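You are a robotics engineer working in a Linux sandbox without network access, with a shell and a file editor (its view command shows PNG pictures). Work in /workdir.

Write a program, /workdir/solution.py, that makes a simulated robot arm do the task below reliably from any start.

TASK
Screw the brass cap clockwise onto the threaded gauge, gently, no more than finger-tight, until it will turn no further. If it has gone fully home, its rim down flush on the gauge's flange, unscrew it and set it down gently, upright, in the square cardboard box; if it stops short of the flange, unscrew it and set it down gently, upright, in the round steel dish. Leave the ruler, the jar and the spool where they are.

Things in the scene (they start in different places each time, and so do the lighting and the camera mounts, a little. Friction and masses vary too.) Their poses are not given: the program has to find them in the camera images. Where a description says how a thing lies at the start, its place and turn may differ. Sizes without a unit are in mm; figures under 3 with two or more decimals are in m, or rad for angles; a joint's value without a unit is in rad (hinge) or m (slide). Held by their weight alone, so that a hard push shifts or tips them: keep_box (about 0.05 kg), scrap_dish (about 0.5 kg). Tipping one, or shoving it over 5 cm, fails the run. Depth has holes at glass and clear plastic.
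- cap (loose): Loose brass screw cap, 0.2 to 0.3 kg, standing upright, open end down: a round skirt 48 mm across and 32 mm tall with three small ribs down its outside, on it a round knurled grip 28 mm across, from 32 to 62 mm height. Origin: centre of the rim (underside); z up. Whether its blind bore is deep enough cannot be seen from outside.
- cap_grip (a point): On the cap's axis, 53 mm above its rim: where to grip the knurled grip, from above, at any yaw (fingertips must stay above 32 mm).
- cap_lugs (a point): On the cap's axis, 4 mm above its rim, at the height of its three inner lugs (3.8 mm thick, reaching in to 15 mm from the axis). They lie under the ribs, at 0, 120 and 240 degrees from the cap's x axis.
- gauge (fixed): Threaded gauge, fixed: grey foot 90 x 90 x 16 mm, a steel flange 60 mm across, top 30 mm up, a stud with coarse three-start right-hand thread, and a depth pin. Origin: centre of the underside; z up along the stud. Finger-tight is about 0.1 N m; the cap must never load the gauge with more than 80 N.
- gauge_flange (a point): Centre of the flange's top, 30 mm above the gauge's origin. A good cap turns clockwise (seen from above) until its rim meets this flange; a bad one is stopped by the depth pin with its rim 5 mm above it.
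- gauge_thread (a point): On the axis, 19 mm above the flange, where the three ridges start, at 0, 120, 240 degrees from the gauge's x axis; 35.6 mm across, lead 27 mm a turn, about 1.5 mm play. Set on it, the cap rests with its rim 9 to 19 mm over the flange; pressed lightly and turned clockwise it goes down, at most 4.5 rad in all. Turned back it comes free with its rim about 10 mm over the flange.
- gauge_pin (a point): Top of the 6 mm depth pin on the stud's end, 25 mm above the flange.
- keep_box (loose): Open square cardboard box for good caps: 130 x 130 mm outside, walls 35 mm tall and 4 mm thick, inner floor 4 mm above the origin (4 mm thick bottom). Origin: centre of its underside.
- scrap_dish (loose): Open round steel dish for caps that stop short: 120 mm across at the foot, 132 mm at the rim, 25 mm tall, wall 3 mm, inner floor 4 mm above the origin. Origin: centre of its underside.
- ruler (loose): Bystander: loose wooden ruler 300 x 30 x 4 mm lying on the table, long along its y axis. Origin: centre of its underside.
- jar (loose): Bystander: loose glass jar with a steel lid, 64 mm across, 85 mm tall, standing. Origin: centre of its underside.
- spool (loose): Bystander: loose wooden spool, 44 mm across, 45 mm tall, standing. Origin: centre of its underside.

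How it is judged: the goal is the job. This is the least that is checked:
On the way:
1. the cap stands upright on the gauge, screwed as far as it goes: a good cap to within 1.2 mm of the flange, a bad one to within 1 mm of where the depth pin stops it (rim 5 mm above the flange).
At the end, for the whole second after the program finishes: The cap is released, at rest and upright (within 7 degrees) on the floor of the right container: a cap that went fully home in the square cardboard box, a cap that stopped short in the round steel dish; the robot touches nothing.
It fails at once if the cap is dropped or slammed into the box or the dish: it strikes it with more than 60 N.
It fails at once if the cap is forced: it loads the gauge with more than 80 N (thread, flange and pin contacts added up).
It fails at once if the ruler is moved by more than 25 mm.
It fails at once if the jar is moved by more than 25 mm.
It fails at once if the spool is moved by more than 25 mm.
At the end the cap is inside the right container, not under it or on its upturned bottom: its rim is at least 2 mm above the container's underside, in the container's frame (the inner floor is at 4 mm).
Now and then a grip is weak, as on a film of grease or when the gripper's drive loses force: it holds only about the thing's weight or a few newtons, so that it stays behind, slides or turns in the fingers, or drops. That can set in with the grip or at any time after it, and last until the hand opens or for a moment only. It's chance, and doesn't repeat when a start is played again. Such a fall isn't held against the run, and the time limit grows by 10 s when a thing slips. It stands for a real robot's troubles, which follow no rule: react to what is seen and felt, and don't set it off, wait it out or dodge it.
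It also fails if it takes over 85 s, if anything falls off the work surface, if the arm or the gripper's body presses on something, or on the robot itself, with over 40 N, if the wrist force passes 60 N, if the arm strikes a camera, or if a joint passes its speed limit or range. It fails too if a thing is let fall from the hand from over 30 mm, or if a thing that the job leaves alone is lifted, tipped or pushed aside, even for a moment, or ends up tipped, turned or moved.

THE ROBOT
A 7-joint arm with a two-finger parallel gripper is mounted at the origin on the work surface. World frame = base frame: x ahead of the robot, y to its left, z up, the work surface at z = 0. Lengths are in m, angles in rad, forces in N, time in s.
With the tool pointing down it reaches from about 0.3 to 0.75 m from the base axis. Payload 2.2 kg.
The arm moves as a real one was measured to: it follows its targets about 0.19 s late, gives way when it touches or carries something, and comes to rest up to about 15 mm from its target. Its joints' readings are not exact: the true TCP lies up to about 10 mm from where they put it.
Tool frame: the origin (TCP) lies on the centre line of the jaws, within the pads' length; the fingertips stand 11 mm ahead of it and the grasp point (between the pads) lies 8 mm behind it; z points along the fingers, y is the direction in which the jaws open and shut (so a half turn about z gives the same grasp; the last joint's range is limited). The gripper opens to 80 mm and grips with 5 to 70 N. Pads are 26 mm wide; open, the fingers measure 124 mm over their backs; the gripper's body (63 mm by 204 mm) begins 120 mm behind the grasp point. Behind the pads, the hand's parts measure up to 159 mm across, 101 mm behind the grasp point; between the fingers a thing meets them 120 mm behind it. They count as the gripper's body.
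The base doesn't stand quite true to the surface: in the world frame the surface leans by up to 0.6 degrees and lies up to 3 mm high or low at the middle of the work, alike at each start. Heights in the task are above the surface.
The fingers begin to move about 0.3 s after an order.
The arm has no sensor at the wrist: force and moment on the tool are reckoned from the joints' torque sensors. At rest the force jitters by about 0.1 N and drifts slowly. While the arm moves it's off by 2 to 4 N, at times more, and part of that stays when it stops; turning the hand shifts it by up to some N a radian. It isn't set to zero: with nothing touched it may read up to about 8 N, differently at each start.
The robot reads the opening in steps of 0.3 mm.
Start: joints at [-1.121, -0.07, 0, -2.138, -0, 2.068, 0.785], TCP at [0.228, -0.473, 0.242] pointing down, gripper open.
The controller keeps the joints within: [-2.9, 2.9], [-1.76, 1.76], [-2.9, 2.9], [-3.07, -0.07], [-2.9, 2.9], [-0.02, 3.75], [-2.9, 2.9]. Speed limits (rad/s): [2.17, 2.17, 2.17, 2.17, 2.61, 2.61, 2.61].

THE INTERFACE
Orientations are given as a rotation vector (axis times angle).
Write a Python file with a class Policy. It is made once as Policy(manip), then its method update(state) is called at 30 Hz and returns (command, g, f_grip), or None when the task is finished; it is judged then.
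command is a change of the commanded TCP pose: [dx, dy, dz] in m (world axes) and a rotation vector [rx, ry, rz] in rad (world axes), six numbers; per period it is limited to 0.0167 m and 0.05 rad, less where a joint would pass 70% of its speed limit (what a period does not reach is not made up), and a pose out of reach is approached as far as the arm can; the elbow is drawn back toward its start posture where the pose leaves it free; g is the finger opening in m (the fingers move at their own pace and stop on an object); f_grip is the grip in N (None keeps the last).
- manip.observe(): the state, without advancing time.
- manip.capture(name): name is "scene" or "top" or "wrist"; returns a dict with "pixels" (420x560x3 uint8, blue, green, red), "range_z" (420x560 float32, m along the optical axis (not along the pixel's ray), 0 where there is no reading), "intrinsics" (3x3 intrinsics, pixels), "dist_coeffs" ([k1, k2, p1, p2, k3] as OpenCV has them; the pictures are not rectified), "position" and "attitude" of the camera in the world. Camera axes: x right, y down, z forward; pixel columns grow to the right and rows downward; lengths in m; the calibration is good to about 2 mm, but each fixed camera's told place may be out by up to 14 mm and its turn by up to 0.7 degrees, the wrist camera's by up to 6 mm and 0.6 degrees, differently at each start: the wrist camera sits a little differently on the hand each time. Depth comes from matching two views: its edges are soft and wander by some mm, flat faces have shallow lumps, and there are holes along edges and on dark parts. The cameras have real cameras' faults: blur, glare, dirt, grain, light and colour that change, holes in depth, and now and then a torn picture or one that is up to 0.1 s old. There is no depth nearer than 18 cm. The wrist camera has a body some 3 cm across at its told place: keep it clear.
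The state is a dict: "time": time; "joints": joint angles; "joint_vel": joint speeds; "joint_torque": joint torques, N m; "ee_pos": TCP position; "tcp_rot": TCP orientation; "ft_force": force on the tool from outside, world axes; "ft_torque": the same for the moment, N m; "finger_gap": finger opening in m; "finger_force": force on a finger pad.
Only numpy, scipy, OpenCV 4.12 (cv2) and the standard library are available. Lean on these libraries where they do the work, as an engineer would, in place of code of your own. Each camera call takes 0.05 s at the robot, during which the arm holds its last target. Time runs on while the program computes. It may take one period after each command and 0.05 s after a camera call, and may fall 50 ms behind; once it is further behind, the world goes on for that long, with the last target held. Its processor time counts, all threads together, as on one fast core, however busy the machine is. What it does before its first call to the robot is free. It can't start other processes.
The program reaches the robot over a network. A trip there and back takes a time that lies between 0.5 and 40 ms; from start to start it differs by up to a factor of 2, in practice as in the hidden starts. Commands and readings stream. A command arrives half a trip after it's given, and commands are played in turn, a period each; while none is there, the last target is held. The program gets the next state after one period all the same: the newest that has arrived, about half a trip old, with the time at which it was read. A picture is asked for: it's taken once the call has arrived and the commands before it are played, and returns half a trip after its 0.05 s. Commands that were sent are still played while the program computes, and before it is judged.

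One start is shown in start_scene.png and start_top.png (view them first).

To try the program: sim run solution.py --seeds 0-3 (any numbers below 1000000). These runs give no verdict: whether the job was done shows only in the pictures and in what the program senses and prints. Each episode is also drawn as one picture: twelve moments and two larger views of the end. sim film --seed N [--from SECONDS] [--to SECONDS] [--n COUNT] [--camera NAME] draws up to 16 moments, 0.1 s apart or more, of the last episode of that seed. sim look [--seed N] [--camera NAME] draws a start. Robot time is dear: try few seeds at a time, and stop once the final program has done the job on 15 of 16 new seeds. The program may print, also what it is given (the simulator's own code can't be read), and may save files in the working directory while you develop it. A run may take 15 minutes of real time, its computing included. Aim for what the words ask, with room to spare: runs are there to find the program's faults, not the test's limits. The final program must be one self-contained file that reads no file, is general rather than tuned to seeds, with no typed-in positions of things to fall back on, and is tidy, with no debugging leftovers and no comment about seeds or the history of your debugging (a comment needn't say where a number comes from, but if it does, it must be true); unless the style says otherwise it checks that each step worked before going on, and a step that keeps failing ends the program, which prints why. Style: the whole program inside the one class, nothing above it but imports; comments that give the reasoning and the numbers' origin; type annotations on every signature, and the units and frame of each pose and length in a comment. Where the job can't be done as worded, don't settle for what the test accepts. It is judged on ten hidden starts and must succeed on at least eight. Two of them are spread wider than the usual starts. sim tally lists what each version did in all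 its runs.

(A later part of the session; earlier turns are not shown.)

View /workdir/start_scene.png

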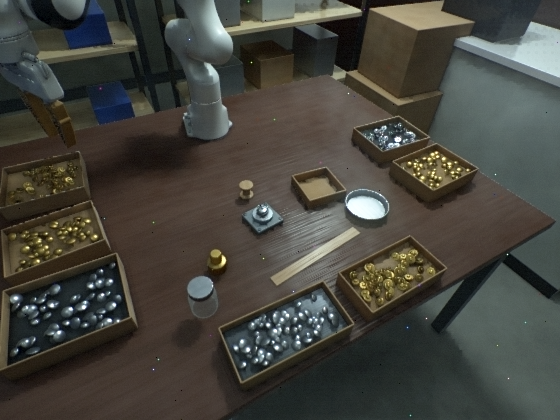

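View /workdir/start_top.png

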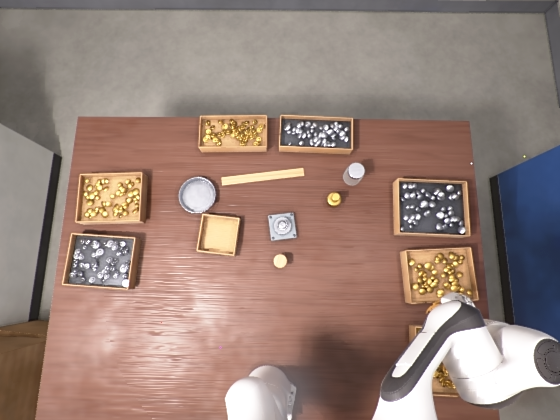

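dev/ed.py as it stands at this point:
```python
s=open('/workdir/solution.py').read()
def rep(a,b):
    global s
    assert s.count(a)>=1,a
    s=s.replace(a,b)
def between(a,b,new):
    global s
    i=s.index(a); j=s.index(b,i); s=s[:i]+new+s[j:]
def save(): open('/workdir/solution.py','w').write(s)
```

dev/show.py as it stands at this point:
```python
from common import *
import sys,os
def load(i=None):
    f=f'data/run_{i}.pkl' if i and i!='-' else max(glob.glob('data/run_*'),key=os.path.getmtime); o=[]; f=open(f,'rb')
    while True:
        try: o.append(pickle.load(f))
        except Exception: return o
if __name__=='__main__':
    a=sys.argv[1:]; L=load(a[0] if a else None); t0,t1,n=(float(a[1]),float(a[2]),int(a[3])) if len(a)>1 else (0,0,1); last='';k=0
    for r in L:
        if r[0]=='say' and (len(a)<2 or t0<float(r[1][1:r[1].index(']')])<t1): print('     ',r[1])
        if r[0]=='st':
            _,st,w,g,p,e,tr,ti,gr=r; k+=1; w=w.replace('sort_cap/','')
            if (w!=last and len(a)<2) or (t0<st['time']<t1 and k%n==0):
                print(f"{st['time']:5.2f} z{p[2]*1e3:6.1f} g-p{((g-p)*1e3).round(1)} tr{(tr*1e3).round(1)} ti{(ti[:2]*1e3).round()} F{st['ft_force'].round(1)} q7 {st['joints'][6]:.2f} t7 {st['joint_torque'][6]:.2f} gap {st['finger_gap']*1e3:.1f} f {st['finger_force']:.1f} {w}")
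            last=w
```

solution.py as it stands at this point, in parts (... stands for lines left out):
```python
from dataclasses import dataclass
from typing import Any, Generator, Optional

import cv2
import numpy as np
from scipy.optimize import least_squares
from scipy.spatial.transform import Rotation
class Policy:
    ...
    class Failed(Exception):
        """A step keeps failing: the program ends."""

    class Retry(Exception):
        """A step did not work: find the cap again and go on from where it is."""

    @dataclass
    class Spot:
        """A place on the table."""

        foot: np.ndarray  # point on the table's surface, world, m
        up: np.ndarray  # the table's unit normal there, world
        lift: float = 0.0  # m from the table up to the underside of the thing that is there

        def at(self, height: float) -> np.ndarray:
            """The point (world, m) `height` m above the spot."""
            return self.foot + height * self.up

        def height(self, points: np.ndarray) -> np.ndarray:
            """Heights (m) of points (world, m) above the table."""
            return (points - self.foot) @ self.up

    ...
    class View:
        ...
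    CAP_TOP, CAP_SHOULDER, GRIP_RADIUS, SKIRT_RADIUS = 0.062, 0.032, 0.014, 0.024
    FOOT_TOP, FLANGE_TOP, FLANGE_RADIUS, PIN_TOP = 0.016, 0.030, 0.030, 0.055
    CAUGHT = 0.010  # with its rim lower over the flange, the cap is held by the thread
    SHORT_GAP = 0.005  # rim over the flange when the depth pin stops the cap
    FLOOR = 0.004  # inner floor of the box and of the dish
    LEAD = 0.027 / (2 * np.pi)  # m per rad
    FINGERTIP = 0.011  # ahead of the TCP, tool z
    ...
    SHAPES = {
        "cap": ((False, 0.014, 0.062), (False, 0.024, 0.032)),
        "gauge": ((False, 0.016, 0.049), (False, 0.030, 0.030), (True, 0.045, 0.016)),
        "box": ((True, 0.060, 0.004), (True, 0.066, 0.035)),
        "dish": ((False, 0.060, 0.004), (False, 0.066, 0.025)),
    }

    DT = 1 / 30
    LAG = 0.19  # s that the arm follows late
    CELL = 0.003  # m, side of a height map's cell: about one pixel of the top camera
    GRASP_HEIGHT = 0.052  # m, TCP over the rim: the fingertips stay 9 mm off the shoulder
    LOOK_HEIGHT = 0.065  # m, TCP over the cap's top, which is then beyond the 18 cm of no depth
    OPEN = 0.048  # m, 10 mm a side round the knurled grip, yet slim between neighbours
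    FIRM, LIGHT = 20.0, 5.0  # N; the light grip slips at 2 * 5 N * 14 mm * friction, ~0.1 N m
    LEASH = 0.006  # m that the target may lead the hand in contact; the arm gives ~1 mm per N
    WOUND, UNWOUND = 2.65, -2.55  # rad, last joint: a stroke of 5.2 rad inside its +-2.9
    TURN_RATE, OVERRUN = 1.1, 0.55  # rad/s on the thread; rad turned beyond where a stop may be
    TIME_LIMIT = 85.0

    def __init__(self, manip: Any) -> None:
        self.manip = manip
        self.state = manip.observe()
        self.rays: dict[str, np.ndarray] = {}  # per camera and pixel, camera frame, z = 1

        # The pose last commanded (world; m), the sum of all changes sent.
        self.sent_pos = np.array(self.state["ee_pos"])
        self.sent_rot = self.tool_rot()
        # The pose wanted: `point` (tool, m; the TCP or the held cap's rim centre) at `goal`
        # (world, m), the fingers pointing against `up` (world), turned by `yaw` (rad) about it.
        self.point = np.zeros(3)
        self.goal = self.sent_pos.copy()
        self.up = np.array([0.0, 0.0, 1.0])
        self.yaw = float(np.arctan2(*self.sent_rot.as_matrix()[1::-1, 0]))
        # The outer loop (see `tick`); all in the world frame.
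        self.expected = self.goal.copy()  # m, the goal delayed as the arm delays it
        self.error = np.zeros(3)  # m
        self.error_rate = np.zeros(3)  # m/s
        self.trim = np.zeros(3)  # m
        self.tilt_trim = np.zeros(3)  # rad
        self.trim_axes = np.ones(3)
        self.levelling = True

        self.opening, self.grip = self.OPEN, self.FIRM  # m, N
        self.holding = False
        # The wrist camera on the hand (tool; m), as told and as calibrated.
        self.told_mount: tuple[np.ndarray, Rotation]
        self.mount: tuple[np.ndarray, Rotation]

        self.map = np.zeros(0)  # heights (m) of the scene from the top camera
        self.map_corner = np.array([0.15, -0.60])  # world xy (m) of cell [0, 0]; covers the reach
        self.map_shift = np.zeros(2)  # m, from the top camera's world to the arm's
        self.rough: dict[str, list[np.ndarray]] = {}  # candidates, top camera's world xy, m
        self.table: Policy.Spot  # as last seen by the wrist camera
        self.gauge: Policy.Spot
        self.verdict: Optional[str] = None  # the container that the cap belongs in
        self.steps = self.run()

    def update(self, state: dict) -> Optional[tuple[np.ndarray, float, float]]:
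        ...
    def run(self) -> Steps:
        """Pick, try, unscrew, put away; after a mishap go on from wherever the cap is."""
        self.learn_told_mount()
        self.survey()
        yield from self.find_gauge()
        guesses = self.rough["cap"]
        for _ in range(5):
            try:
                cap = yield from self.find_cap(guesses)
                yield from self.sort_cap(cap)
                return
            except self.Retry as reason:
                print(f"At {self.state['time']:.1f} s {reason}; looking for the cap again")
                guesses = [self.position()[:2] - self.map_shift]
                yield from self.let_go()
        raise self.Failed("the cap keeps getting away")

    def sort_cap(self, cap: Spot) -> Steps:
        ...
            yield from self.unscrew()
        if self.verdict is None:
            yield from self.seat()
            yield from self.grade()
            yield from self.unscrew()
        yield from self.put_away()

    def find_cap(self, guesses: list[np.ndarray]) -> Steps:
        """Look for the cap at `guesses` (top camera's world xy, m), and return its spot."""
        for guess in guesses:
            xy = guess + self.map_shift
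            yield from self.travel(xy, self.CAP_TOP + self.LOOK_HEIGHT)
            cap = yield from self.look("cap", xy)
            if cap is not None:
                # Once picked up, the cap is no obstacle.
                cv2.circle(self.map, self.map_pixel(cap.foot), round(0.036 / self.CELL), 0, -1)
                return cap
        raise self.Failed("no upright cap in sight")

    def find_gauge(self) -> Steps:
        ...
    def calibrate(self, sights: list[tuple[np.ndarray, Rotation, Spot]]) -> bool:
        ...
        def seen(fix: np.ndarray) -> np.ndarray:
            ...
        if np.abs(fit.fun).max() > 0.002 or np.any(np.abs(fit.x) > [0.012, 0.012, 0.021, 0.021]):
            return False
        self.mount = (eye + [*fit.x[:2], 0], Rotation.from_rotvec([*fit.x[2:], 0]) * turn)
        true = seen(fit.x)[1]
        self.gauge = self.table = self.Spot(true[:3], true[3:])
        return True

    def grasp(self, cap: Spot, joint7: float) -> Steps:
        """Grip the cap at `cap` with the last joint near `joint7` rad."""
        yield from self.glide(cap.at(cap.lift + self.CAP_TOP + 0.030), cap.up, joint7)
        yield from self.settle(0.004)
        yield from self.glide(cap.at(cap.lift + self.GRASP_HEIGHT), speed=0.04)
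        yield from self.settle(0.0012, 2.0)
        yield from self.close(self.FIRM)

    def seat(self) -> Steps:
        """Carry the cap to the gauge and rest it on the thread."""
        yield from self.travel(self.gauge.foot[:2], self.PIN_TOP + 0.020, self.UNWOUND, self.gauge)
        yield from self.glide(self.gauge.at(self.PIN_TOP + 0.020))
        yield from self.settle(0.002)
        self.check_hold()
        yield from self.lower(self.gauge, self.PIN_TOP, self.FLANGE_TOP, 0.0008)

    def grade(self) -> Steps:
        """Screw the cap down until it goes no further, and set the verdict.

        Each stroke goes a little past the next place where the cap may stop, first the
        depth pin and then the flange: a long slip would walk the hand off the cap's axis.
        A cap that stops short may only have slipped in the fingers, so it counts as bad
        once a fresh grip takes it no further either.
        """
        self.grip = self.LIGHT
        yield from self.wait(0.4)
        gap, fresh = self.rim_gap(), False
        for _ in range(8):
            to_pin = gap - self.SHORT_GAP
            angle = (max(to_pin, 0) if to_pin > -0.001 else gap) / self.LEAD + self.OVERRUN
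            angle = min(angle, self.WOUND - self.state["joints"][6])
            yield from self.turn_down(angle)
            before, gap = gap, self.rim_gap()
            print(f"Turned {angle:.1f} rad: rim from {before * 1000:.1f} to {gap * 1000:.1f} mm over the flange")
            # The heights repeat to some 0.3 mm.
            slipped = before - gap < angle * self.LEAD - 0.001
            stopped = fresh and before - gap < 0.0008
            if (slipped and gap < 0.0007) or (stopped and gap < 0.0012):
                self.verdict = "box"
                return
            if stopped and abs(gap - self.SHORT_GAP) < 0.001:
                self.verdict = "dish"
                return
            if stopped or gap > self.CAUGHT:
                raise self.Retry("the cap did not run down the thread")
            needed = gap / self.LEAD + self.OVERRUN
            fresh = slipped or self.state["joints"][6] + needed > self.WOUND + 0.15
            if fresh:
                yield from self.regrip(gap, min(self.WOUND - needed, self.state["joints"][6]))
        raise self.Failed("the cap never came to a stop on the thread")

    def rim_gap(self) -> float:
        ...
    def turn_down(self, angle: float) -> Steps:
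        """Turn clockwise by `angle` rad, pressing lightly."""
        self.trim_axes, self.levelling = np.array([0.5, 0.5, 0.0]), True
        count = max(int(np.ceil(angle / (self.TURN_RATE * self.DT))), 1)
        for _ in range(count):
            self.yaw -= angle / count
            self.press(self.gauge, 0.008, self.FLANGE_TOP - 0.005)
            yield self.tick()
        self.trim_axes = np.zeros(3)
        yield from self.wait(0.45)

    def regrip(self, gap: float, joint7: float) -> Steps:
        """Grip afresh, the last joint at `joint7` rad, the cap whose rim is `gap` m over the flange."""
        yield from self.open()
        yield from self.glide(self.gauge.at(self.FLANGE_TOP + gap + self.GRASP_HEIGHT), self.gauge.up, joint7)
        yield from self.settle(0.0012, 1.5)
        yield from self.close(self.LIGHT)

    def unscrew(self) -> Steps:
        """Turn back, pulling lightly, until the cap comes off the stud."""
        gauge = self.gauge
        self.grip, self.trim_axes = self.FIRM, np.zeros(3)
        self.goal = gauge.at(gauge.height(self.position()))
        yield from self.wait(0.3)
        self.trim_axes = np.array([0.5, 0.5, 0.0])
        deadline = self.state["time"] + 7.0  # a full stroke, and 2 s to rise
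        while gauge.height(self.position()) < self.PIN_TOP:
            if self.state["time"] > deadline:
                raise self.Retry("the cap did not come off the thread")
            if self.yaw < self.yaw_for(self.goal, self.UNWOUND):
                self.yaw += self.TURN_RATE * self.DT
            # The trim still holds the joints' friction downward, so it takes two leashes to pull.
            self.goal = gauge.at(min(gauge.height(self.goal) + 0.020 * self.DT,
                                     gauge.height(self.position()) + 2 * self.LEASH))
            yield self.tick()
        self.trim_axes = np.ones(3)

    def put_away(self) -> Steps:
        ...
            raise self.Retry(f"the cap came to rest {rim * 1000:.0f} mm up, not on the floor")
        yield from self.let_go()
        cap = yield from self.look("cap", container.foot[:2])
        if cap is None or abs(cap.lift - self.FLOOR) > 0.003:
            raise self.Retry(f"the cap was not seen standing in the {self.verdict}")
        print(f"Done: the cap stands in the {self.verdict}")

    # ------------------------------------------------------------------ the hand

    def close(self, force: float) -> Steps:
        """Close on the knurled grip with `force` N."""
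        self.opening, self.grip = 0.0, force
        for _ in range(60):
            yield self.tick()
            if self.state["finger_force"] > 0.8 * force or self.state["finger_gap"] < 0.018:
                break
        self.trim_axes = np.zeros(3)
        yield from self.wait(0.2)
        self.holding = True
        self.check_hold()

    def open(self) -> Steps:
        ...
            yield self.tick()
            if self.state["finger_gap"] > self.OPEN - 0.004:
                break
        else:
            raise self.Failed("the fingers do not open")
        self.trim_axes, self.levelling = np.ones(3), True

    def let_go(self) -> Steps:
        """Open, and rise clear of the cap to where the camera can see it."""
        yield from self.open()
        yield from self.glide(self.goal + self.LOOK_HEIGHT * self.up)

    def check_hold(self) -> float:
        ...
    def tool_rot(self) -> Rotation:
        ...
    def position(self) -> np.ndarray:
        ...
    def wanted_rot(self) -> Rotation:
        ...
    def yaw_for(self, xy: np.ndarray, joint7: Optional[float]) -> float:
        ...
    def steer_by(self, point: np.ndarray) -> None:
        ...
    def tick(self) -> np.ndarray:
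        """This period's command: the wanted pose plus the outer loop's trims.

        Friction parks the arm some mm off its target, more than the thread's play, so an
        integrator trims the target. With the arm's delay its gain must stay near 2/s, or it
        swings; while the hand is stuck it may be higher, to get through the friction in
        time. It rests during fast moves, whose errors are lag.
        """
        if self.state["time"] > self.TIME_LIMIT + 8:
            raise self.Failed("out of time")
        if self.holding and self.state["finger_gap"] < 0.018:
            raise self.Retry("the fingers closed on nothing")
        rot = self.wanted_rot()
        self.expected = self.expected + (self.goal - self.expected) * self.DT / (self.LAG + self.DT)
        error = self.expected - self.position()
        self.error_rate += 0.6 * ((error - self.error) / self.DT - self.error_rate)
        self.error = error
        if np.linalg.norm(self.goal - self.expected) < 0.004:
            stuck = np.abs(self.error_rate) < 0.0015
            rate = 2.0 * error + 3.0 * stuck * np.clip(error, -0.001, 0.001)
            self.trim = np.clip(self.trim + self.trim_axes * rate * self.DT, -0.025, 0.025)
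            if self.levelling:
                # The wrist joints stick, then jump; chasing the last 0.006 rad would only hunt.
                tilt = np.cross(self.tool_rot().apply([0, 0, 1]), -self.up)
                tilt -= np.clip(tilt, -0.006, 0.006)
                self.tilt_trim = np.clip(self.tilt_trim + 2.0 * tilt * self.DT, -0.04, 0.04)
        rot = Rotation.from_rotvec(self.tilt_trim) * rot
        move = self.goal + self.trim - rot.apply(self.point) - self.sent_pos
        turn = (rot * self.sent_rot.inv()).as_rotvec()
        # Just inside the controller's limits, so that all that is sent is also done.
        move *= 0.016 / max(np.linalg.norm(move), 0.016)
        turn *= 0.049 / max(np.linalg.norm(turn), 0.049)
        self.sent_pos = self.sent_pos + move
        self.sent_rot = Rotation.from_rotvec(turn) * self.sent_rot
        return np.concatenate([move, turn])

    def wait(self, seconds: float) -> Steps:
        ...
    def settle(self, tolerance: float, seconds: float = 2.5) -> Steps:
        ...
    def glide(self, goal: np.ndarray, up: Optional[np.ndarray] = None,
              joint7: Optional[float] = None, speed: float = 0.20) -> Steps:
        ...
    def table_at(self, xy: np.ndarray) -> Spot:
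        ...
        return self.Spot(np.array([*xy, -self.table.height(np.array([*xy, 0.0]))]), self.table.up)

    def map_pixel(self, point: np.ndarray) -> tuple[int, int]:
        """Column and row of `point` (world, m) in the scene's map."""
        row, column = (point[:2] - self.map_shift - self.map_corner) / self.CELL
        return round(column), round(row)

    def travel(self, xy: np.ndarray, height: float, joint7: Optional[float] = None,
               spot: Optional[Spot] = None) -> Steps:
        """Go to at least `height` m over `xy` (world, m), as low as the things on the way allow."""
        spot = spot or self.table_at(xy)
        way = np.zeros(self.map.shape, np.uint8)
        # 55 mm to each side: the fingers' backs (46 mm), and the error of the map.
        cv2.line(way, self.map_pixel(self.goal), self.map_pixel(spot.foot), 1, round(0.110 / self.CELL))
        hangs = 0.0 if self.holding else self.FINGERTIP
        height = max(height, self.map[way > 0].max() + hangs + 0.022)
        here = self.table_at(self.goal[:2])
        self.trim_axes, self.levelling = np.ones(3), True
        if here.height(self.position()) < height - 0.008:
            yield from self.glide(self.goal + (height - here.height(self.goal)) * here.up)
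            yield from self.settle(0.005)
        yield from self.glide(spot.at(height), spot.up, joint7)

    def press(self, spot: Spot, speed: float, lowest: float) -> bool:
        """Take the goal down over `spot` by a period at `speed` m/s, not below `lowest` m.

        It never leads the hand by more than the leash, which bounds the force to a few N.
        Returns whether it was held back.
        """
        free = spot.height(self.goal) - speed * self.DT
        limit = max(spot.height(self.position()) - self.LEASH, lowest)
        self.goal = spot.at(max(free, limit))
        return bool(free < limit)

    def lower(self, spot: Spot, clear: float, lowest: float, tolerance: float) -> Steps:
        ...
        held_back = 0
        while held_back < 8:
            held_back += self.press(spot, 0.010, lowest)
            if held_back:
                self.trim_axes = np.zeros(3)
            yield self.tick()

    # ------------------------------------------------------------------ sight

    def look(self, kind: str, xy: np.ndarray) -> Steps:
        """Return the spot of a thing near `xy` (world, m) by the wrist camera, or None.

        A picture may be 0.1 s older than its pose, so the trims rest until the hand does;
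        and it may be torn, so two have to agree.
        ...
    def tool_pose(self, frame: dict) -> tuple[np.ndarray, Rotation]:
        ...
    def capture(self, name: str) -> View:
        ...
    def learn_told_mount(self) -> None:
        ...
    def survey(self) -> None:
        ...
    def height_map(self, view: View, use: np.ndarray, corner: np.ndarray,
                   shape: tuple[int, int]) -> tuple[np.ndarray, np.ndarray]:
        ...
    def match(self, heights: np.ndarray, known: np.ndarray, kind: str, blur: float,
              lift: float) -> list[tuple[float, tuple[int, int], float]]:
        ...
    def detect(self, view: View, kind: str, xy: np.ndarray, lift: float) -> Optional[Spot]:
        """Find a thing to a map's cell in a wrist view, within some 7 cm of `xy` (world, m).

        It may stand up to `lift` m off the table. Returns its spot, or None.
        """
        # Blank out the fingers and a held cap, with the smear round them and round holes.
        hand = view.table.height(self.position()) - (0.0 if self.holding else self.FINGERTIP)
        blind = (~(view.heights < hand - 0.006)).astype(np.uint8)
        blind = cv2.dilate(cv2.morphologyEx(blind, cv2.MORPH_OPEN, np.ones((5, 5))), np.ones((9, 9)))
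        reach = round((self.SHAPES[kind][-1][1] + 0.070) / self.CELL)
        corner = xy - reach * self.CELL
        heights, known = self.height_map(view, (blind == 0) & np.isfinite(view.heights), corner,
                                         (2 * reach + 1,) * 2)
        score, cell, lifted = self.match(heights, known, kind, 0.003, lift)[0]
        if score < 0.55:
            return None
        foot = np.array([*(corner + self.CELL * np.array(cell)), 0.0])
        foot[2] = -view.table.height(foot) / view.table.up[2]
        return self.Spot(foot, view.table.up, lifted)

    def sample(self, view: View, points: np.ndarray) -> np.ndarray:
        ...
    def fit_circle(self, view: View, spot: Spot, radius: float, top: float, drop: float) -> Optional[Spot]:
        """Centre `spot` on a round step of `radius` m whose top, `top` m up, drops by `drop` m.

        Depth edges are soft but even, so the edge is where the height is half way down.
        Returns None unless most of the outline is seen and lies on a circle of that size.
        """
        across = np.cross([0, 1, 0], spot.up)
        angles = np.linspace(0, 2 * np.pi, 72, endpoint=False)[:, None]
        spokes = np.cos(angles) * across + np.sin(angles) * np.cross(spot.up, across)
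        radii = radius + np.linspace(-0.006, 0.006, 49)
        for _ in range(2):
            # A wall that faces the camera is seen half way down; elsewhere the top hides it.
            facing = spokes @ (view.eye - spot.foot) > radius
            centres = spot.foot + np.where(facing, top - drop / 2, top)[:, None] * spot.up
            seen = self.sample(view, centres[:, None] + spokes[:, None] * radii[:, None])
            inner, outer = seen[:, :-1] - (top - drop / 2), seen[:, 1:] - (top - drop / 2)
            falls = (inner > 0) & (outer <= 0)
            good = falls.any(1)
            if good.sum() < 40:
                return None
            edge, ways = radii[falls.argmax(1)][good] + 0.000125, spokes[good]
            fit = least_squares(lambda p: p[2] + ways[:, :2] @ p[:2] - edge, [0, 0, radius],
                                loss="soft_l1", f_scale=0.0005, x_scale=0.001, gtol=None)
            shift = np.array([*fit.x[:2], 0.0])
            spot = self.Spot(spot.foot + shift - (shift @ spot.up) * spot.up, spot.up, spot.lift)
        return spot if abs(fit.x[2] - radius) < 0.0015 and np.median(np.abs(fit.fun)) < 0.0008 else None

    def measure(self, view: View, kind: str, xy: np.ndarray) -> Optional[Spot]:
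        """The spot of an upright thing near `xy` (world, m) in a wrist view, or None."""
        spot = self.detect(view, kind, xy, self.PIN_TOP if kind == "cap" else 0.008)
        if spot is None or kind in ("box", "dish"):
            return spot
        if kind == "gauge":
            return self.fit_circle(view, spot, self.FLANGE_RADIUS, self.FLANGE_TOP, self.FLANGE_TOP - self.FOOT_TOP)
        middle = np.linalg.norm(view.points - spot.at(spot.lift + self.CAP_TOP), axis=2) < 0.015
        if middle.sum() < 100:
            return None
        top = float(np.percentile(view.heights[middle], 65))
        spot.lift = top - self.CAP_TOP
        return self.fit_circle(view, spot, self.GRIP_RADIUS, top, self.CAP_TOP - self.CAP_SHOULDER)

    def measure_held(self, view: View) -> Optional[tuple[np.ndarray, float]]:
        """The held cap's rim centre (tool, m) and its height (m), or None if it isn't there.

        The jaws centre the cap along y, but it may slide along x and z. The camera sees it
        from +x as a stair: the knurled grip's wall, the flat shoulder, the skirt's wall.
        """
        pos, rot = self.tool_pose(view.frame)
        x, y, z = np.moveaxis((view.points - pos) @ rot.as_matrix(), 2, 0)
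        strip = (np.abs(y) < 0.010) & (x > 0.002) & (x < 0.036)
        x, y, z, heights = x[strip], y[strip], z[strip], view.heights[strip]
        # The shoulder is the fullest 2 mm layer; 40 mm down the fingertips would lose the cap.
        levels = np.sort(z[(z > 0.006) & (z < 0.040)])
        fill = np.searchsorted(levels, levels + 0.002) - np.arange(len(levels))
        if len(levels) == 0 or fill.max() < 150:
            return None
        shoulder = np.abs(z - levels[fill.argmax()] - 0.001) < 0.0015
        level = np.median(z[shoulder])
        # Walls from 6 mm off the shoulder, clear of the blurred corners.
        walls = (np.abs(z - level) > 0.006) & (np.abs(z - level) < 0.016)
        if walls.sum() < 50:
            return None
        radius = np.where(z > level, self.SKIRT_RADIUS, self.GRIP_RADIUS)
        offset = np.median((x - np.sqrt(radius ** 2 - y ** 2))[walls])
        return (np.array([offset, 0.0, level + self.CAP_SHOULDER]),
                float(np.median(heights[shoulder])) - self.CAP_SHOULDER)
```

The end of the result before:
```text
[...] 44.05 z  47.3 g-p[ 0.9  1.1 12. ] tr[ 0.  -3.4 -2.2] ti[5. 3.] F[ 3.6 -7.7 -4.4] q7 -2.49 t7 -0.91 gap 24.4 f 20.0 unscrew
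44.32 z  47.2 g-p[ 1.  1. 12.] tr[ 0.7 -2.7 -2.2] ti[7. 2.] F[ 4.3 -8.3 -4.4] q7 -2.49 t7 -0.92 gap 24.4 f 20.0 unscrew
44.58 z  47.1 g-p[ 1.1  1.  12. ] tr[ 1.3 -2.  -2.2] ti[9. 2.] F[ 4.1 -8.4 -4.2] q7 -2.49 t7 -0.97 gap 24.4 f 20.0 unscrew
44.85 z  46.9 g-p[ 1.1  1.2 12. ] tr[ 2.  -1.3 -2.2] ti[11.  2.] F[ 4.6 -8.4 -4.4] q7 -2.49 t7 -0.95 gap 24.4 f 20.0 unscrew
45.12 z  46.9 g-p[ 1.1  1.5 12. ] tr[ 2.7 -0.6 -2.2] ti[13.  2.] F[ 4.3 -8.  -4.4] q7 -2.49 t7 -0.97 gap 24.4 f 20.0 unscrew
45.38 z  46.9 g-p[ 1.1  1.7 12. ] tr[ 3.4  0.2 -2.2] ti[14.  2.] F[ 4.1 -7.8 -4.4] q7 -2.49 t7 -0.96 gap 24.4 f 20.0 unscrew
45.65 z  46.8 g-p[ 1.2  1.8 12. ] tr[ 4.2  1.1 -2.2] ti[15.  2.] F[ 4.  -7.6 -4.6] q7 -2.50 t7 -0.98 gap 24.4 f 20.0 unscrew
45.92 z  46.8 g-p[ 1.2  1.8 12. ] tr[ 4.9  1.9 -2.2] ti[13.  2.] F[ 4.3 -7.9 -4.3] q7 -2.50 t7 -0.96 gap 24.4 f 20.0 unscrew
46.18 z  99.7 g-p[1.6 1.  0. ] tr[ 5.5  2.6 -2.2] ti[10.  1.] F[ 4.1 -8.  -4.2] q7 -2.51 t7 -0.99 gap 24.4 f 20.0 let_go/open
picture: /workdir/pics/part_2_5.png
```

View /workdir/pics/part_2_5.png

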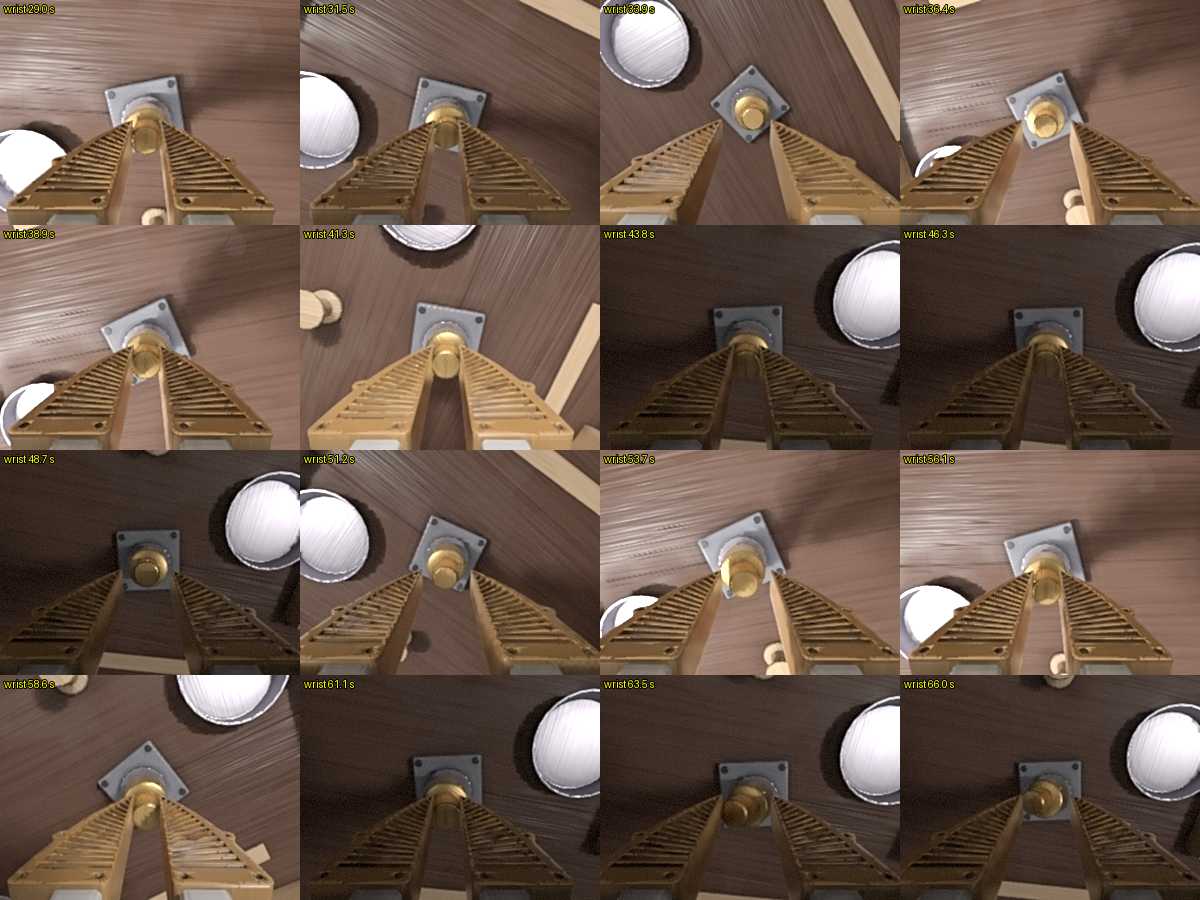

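```bash
cd /workdir; cat > dev/e2.py <<'E'
from ed import *
rep('''        """A place on the table."""

        foot: np.ndarray  # point on the table's surface, world, m
        up: np.ndarray  # the table's unit normal there, world
        lift: float = 0.0  # m from the table up to the underside of the thing that is there
''','''        """Where a thing stands, or a place on the table."""

        foot: np.ndarray  # centre of its underside, world, m
        up: np.ndarray  # its axis, a unit vector, world; but for a tilted cap the table's normal
''')
rep("above the table.\"\"\"\n            return (points","above the spot.\"\"\"\n            return (points")
between("    LEASH =","    WOUND",'''    # How far (m) the arm's target may lead the hand upward, which bounds the force in contact
    # (about 1 N per mm). As measured, the empty hand starts to sink at -0.002, and one that
    # holds the cap to rise at +0.012.
    PRESS, CARRY, PULL = -0.004, 0.012, 0.024
''')
between("                guesses = [self.position()","    def find_cap",'''                guesses = [self.trail[0][:2] - self.map_shift]
                yield from self.set_down()
                yield from self.let_go()
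        raise self.Failed("the cap keeps getting away")

    def sort_cap(self, cap: Spot) -> Steps:
        """Do what is left to do for a cap that stands at `cap`."""
        if self.is_put_away(cap):
            return
        gap = self.gauge.height(cap.foot) - self.FLANGE_TOP
        if np.linalg.norm(cap.foot - self.gauge.at(self.FLANGE_TOP + gap)) < 0.020:
            yield from self.grasp(cap, max(self.UNWOUND + self.turn_to_free(gap), self.state["joints"][6]))
            yield from self.unscrew()
        else:
            yield from self.grasp(cap, None)
        if self.verdict is None:
            yield from self.seat()
            yield from self.grade()
            yield from self.unscrew()
        yield from self.put_away()

''')
rep("                yield from self.sort_cap(cap)\n","                yield from self.sort_cap(cap)\n                print(f\"Done: the cap stands in the {self.verdict}\")\n")
rep('''            yield from self.travel(xy, self.CAP_TOP + self.LOOK_HEIGHT)
''','''            height = max(self.CAP_TOP + self.LOOK_HEIGHT, self.table.height(self.goal))
            yield from self.travel(self.table_at(xy), height)
''')
between("    def grasp(self","        yield from self.settle(0.002)",'''    def grasp(self, cap: Spot, joint7: Optional[float]) -> Steps:
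        """Grip the cap at `cap` along its axis, with the last joint near `joint7` rad (None: as now)."""
        yield from self.glide(cap.at(self.CAP_TOP + 0.030), cap.up, joint7)
        yield from self.settle(0.004)
        yield from self.glide(cap.at(self.GRASP_HEIGHT), speed=0.04)
        yield from self.settle(0.0012, 2.0)
        yield from self.close(self.FIRM)

    def seat(self) -> Steps:
        """Carry the cap to the gauge and rest it on the thread."""
        yield from self.travel(self.gauge, self.PIN_TOP + 0.020, self.UNWOUND)
        yield from self.glide(self.gauge.at(self.PIN_TOP + 0.020))
''')
rep("self.lower(self.gauge, self.PIN_TOP, self.FLANGE_TOP, 0.0008)","self.lower(self.gauge, self.PIN_TOP, 0.0008)")
rep("abs(gap - self.SHORT_GAP) < 0.001:","abs(gap - self.SHORT_GAP) < 0.0015:")
rep("to_pin > -0.001 else","to_pin > -0.0012 else")
rep("            self.press(self.gauge, 0.008, self.FLANGE_TOP - 0.005)\n","            self.lean(-0.008, self.PRESS)\n")
between("    def unscrew","    # ------------------------------------------------------------------ the hand",'''    def turn_to_free(self, gap: float) -> float:
        """The turn back (rad) that frees a cap `gap` m over the flange, with 3 mm to spare."""
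        return max(self.CAUGHT + 0.003 - gap, 0.0) / self.LEAD

    def unscrew(self) -> Steps:
        """Turn the cap back until the thread lets go of it, and lift it off the stud."""
        self.grip, self.trim_axes = self.FIRM, np.zeros(3)
        yield from self.wait(0.3)
        # Never past the angle at which it went on: it is free there.
        angle = min(self.turn_to_free(self.rim_gap()), self.state["joints"][6] - self.UNWOUND + 0.1)
        self.trim_axes = np.array([0.5, 0.5, 0.0])
        for _ in range(round(angle / (self.TURN_RATE * self.DT))):
            self.yaw += self.TURN_RATE * self.DT
            self.lean(0.015, self.CARRY)
            yield self.tick()
        yield from self.wait(0.3)
        if self.rim_gap() < self.CAUGHT - 0.002:
            raise self.Retry("the cap did not turn back")
        for _ in range(round(3.5 / self.DT)):
            self.lean(0.020, self.PULL)
            yield self.tick()
            if self.gauge.height(self.position()) > self.PIN_TOP:
                self.check_hold()
                return
        raise self.Retry("the cap did not come off the stud")

    def put_away(self) -> Steps:
        """Set the cap down in the container of the verdict, and see that it stands there."""
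        for guess in self.rough[self.verdict]:
            xy = guess + self.map_shift
            yield from self.travel(self.table_at(xy), self.PIN_TOP + 0.010)
            self.check_hold()
            self.container = yield from self.look(self.verdict, xy)
            if self.container is not None:
                break
        else:
            raise self.Failed(f"the {self.verdict} was not found")
        yield from self.glide(self.container.at(self.PIN_TOP), self.container.up)
        yield from self.settle(0.008)
        self.check_hold()
        yield from self.glide(self.container.at(self.FLOOR + 0.020), speed=0.05)
        yield from self.lower(self.container, self.FLOOR + 0.008, 0.010)
        yield from self.let_go()
        cap = yield from self.look("cap", self.container.foot[:2])
        if cap is None or not self.is_put_away(cap):
            raise self.Retry(f"the cap was not seen standing in the {self.verdict}")

    def is_put_away(self, cap: Spot) -> bool:
        """Whether a cap at `cap` stands upright on the floor of the container it belongs in."""
        if self.container is None:
            return False
        offset = cap.foot - self.container.at(self.FLOOR)
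        # The dish's floor, the smaller, leaves the cap's axis 33 mm of room; 0.06 rad is half
        # the tilt allowed.
        return bool(np.linalg.norm(offset) < 0.036 and abs(self.table.height(cap.foot) - self.FLOOR) < 0.0025
                    and cap.up @ self.table.up > np.cos(0.06))

''')
rep('''    def let_go(self)''','''    def set_down(self) -> Steps:
        """If the cap is still in the hand, take it straight down until something carries it."""
        self.holding, self.trim_axes, self.levelling = False, np.zeros(3), False
        held_back = 0
        while self.EMPTY < self.state["finger_gap"] < 2 * self.GRIP_RADIUS and held_back < 10:
            held_back = held_back + 1 if self.lean(-0.020, self.PRESS) else 0
            yield self.tick()

    def let_go(self)''')
rep('self.state["finger_gap"] < 0.018','self.state["finger_gap"] < self.EMPTY')
rep("    FIRM, LIGHT","    EMPTY = 0.018  # m, an opening with no cap in it; the soft fingers read 24 to 27 mm on the cap\n    FIRM, LIGHT")
rep("        yield from self.glide(self.goal + self.LOOK_HEIGHT * self.up)","        yield from self.glide(self.goal + self.LOOK_HEIGHT * self.up, self.table.up)")
rep('''    def travel(self, xy: np.ndarray, height: float, joint7: Optional[float] = None,
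               spot: Optional[Spot] = None) -> Steps:
        """Go to at least `height` m over `xy` (world, m), as low as the things on the way allow."""
        spot = spot or self.table_at(xy)
''','''    def travel(self, spot: Spot, height: float, joint7: Optional[float] = None) -> Steps:
        """Go to at least `height` m over `spot`, as low as the things on the way allow."""
''')
between("    def press(self","    # ------------------------------------------------------------------ sight",'''    def lean(self, speed: float, limit: float) -> bool:
        """Move the goal by one period along the hand's axis at `speed` m/s, upward if positive.

        It stops where the arm's target leads the hand by `limit` m; returns whether it did.
        """
        room = limit - (self.goal + self.trim - self.position()) @ self.up
        step = speed * self.DT
        held_back = bool(room * np.sign(speed) < abs(step))
        self.goal = self.goal + (room if held_back else step) * self.up
        return held_back

    def lower(self, spot: Spot, clear: float, tolerance: float) -> Steps:
        """Lower the cap over `spot` until something carries it; nothing can above `clear` m.

        On the way there the joints' friction changes sides and pulls the hand aside until
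        the trim has learnt it, so the descent slows while the cap is outside a funnel that
        narrows to `tolerance` m. In contact the trims are frozen, so that they don't push.
        """
        self.levelling = False
        patience = 75  # periods
        while (left := spot.height(self.goal) - clear) > 0:
            off_centre = np.linalg.norm(self.error[:2]) > tolerance + 0.2 * left and patience > 0
            patience -= off_centre
            self.goal = spot.at(clear + left - (0.003 if off_centre else 0.012) * self.DT)
            yield self.tick()
        self.trim_axes = np.array([1.0, 1.0, 0.0])
        held_back = 0
        while held_back < 6:
            held_back = held_back + 1 if self.lean(-0.012, self.PRESS) else 0
            if self.error @ self.up < -0.003:
                self.trim_axes = np.zeros(3)
            yield self.tick()

''')
rep("        error = self.expected - self.position()\n","        self.trail.append(self.position())\n        error = self.expected - self.position()\n")
rep("        self.trim_axes = np.ones(3)\n        self.levelling = True\n","        self.trim_axes = np.ones(3)  # how much of the trim's rate applies along x, y, z\n        self.levelling = True\n        self.trail = deque([self.goal], maxlen=5)  # m, the last places; a loss is felt that late\n")
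rep("from dataclasses","from collections import deque\nfrom dataclasses")
rep("        self.verdict: Optional","        self.container: Optional[Policy.Spot] = None\n        self.verdict: Optional")
rep("return self.Spot(foot, view.table.up, lifted)","""return self.Spot(foot + (lifted if kind == "cap" else 0.0) * view.table.up, view.table.up)""")
rep(", spot.up, spot.lift)",", spot.up)")
between("    def measure(self","    def measure_held",'''    def fit_cap(self, view: View, rough: Spot) -> Optional[Spot]:
        """Fit the cap's two cylinders, free to tilt, to the points round `rough`; None if they don't fit.

        A cap let go on the stud may lean by some 0.3 rad.
        """
        points = view.points.reshape(-1, 3)
        heights = rough.height(points)
        near = np.linalg.norm(points[:, :2] - rough.foot[:2], axis=1) < 0.032
        points = points[near & (heights > 0.020) & (heights < self.CAP_TOP + 0.015)][::3]
        if len(points) < 200:
            return None

        def pose(p: np.ndarray) -> Policy.Spot:
            """The cap shifted by p[:3] m at its shoulder and tilted by p[3:] rad."""
            axis = Rotation.from_rotvec([*p[3:], 0]).apply(rough.up)
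            return self.Spot(rough.at(self.CAP_SHOULDER) + p[:3] - self.CAP_SHOULDER * axis, axis)

        def distances(p: np.ndarray) -> np.ndarray:
            """Of the points from that cap's surface, m, negative inside."""
            cap = pose(p)
            along = cap.height(points)
            radial = np.linalg.norm(points - cap.foot - along[:, None] * cap.up, axis=1)
            return np.minimum(np.maximum(radial - self.SKIRT_RADIUS, along - self.CAP_SHOULDER),
                              np.maximum(radial - self.GRIP_RADIUS, along - self.CAP_TOP))

        fit = least_squares(distances, np.zeros(5), loss="soft_l1", f_scale=0.0007, gtol=None,
                            x_scale=[0.001] * 3 + [0.03] * 2, ftol=1e-4, max_nfev=30)
        cap = pose(fit.x)
        # The spool or the gauge's stud would leave the top or the shoulder without points.
        on_surface = np.abs(fit.fun) < 0.0015
        faces = [np.mean(on_surface & (np.abs(cap.height(points) - level) < 0.0015))
                 for level in (self.CAP_TOP, self.CAP_SHOULDER)]
        return cap if on_surface.mean() > 0.6 and min(faces) > 0.12 else None

    def measure(self, view: View, kind: str, xy: np.ndarray) -> Optional[Spot]:
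        """The spot of a standing thing near `xy` (world, m) in a wrist view, or None."""
        spot = self.detect(view, kind, xy, self.PIN_TOP if kind == "cap" else 0.008)
        if spot is None or kind in ("box", "dish"):
            return spot
        if kind == "gauge":
            return self.fit_circle(view, spot, self.FLANGE_RADIUS, self.FLANGE_TOP, self.FLANGE_TOP - self.FOOT_TOP)
        cap = self.fit_cap(view, spot)
        if cap is not None and cap.up @ spot.up > np.cos(0.05):
            # Within the fit's scatter of upright, so the table's normal is the better axis.
            return self.Spot(cap.at(self.GRASP_HEIGHT) - self.GRASP_HEIGHT * spot.up, spot.up)
        return cap

''')
save()
E
cp solution.py dev/v_circle.py; python3 dev/e2.py
cat > dev/capfit.py <<'E'
from show import *
import time
sys.path.insert(0,'.')
from solution import Policy
for fn in sorted(glob.glob('data/run_*'),key=os.path.getmtime)[-int(sys.argv[1]):]:
  L=load(fn[9:-4]); st=[r for r in L if r[0]=='st'][0][1]
  class M:
    def observe(s): return st
    def capture(s,n): return s.f
  m=M(); p=Policy(m); p.told_mount=(np.array([.0705,.0053,-.1745]),R.from_euler('xyz',[-0.2437,-0.0008,1.5708]))
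  of=p.fit_cap
  def fc(v,r):
      c=of(v,r); print('   tilt',None if c is None else np.cross(r.up,c.up).round(3),end=' '); return c
  p.fit_cap=fc
  for i,r in enumerate(L[:-2]):
    if r[0]=='st': p.state=r[1]
    if r[0]=='cap' and r[2]=='wrist' and L[i+1][0]=='say' and 'match cap' in L[i+1][1]:
      m.f=r[3]; pos,rot=p.tool_pose(r[3]); p.mount=(rot.inv().apply(r[4]-pos),rot.inv()*R.from_matrix(r[5])); v=p.capture('wrist')
      t=time.time(); c=p.measure(v,'cap',pos[:2]); print(None if c is None else (c.foot*1e3).round(1),round(time.time()-t,3),L[i+2][1] if L[i+2][0]=='say' else '')
E
python3 dev/capfit.py 11
```

```text
   tilt [-0.    -0.013  0.   ] [ 530.9 -179.3    4.1] 0.033 [5.0] circle [ 0.5321 -0.1792  0.0042] [-0.0064  0.0131  0.9999] 0.062
   tilt [-0.004  0.005 -0.   ] [ 531.2 -178.9    4. ] 0.028 [7.5] circle [ 0.5322 -0.1793  0.0039] [-0.0061  0.0129  0.9999] 0.0622
   tilt [-0.004 -0.002 -0.   ] [ 531.1 -179.1    3.9] 0.029 [9.6] circle [ 0.5322 -0.1793  0.0039] [-0.0061  0.0129  0.9999] 0.0621
   tilt [-0.005 -0.008  0.   ] [ 536.7 -189.5    4.2] 0.027 [14.8] circle [ 0.5356 -0.189   0.0041] [-0.0127  0.0214  0.9997] 0.0622
   tilt [-0.005 -0.003 -0.   ] [ 536.6 -189.4    4.2] 0.03 [16.8] circle [ 0.5356 -0.1893  0.0042] [-0.0126  0.0213  0.9997] 0.0621
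   tilt [ 0.001 -0.001  0.   ] [423.7 119.5   7.9] 0.028 [54.7] circle [0.4228 0.1199 0.004 ] [-0.0168  0.0061  0.9998] 0.066
   tilt [ 0.     0.006 -0.   ] [ 405.3 -218.6    5.5] 0.028 [4.5] circle [ 0.4059 -0.2194  0.0055] [-0.0033  0.0116  0.9999] 0.062
   tilt [-0.007 -0.003  0.   ] [ 405.1 -218.6    5.4] 0.029 [4.6] circle [ 0.4059 -0.2194  0.0055] [-0.0033  0.0116  0.9999] 0.0619
   tilt [ 0.005  0.004 -0.   ] [ 407.6 -220.4    5.5] 0.027 [8.4] circle [ 0.4064 -0.2197  0.0056] [-0.0077  0.0246  0.9997] 0.0619
   tilt [-0.001  0.003 -0.   ] [ 407.4 -220.3    5.5] 0.027 [8.5] circle [ 0.4063 -0.2198  0.0056] [-0.0077  0.0246  0.9997] 0.0619
   tilt [-0.001  0.002 -0.   ] [593.5 294.3  11.2] 0.027 [46.1] circle [0.5925 0.2938 0.0073] [-0.021   0.005   0.9998] 0.0659
   tilt [ 0.004 -0.005  0.   ] [593.3 293.9  11.3] 0.029 [46.2] circle [0.5927 0.2938 0.0073] [-0.0208  0.005   0.9998] 0.0659
   tilt [-0.013  0.007 -0.   ] [ 639.6 -214.1    1.2] 0.027 [5.4] circle [ 0.6406 -0.2148  0.001 ] [-0.0076  0.0224  0.9997] 0.0624
   tilt [-0.008  0.001 -0.   ] [ 639.4 -214.6    1.2] 0.028 [5.6] circle [ 0.6403 -0.2151  0.0009] [-0.0076  0.0224  0.9997] 0.0624
   tilt [ 0.007 -0.001  0.   ] [ 651.8 -214.6    1.1] 0.028 [10.8] circle [ 0.6507 -0.2147  0.0009] [-0.0121  0.0161  0.9998] 0.0623
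   tilt [ 0.01  -0.007  0.   ] [ 651.2 -214.7    1.1] 0.027 [10.9] circle [ 0.6502 -0.2145  0.0008] [-0.0121  0.0161  0.9998] 0.0623
   tilt [ 0.012 -0.001  0.   ] [ 651.8 -214.6    1.1] 0.027 [11.1] circle [ 0.6508 -0.2141  0.0008] [-0.0119  0.0161  0.9998] 0.0622
   tilt [0.005 0.002 0.   ] [ 651.7 -214.4    1.1] 0.028 [11.2] circle [ 0.6508 -0.2143  0.0008] [-0.0119  0.0162  0.9998] 0.0623
   tilt [0.34  0.088 0.003] [632.9 -93.4  42.3] 0.029 [53.8] circle None
   tilt [0.347 0.089 0.003] [632.9 -93.2  42.4] 0.028 [53.9] circle None
   tilt [0.348 0.081 0.003] [633.3 -93.2  42.4] 0.028 [54.0] circle None
   tilt [0.352 0.098 0.003] [632.6 -93.1  42.4] 0.029 [54.1] circle None
   tilt [0.343 0.097 0.003] [632.8 -93.2  42.3] 0.028 [54.2] circle None
   tilt [ 0.005  0.007 -0.   ] [ 635.5 -255.9    7.6] 0.027 [10.3] circle [ 0.6346 -0.2555  0.0077] [-0.0075  0.0204  0.9998] 0.062
   tilt [-0.001  0.005 -0.   ] [ 635.2 -255.9    7.7] 0.027 [10.4] circle [ 0.6344 -0.2556  0.0077] [-0.0075  0.0204  0.9998] 0.062
   tilt [-0.002  0.    -0.   ] [674.6 241.7  13. ] 0.028 [42.8] circle [0.6737 0.2421 0.0091] [-0.0203  0.0083  0.9998] 0.0659
   tilt [0.002 0.003 0.   ] [674.7 241.7  12.9] 0.028 [42.9] circle [0.6738 0.2422 0.0091] [-0.0203  0.0083  0.9998] 0.0659
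   tilt [ 0.007 -0.005  0.   ] [ 623.8 -291.8   -1.4] 0.029 [13.7] circle [ 0.6227 -0.2919 -0.0013] [-0.0057  0.0204  0.9998] 0.062
   tilt [ 0.002 -0.01   0.   ] [ 623.6 -291.6   -1.4] 0.027 [13.8] circle [ 0.6222 -0.2916 -0.0014] [-0.0058  0.0204  0.9998] 0.062
   tilt [-0.003  0.003 -0.   ] [455.2 209.    2.8] 0.028 [43.8] circle [ 0.4546  0.2085 -0.0011] [-0.0186  0.0028  0.9998] 0.066
   tilt [0.002 0.004 0.   ] [455.6 208.8   2.9] 0.027 [43.9] circle [ 0.4544  0.2086 -0.0011] [-0.0187  0.0027  0.9998] 0.066
   tilt [ 0.005  0.005 -0.   ] [ 646.2 -215.5    1. ] 0.031 [12.0] circle [ 0.6448 -0.2153  0.0008] [-0.0091  0.0193  0.9998] 0.0623
   tilt [ 0.005  0.003 -0.   ] [ 646.  -215.2    1. ] 0.029 [12.1] circle [ 0.6447 -0.2154  0.0008] [-0.0092  0.0193  0.9998] 0.0623
   tilt [ 0.001 -0.004  0.   ] [544.8 115.6   5.2] 0.03 [44.2] circle [0.5442 0.1159 0.0009] [-0.0172  0.008   0.9998] 0.0664
   tilt [-0.    -0.004  0.   ] [545.1 116.2   5.2] 0.028 [44.3] circle [0.5445 0.1162 0.0009] [-0.0173  0.008   0.9998] 0.0663
   tilt [ 0.006  0.003 -0.   ] [ 434.2 -195.6   -0.4] 0.03 [10.9] circle [ 4.334e-01 -1.954e-01 -4.000e-04] [-0.0071  0.0172  0.9998] 0.0621
   tilt [0.007 0.    0.   ] [ 433.9 -195.5   -0.4] 0.028 [11.0] circle [ 4.329e-01 -1.954e-01 -4.000e-04] [-0.0071  0.0172  0.9998] 0.0621
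   tilt [-0.014  0.047 -0.001] [568.8   6.5  35.4] 0.026 [34.5] circle [5.696e-01 6.900e-03 3.000e-04] [-0.0147  0.0121  0.9998] 0.0972
   tilt [-0.015  0.049 -0.001] [566.1   5.8  35.5] 0.028 [34.6] circle [5.696e-01 7.100e-03 3.000e-04] [-0.0147  0.012   0.9998] 0.0972
   tilt [ 0.042 -0.073  0.002] [563.9   7.   41.2] 0.029 [48.4] circle [5.599e-01 3.900e-03 2.000e-04] [-0.0149  0.0128  0.9998] 0.1029
   tilt [ 0.042 -0.072  0.002] [563.9   6.8  41.2] 0.028 [48.5] circle [5.597e-01 3.700e-03 2.000e-04] [-0.0148  0.0127  0.9998] 0.103
   tilt [ 0.359 -0.086  0.006] [563.6   7.8  44. ] 0.03 [65.1] circle None
   tilt [ 0.363 -0.08   0.006] [563.3   7.9  44. ] 0.03 [65.2] circle None
   tilt [ 0.353 -0.081  0.006] [563.5   7.6  44. ] 0.031 [65.3] circle None
   tilt [ 0.351 -0.084  0.006] [563.6   7.5  44. ] 0.029 [65.4] circle None
   tilt [ 0.364 -0.082  0.006] [563.3   7.9  44. ] 0.029 [65.5] circle None
```

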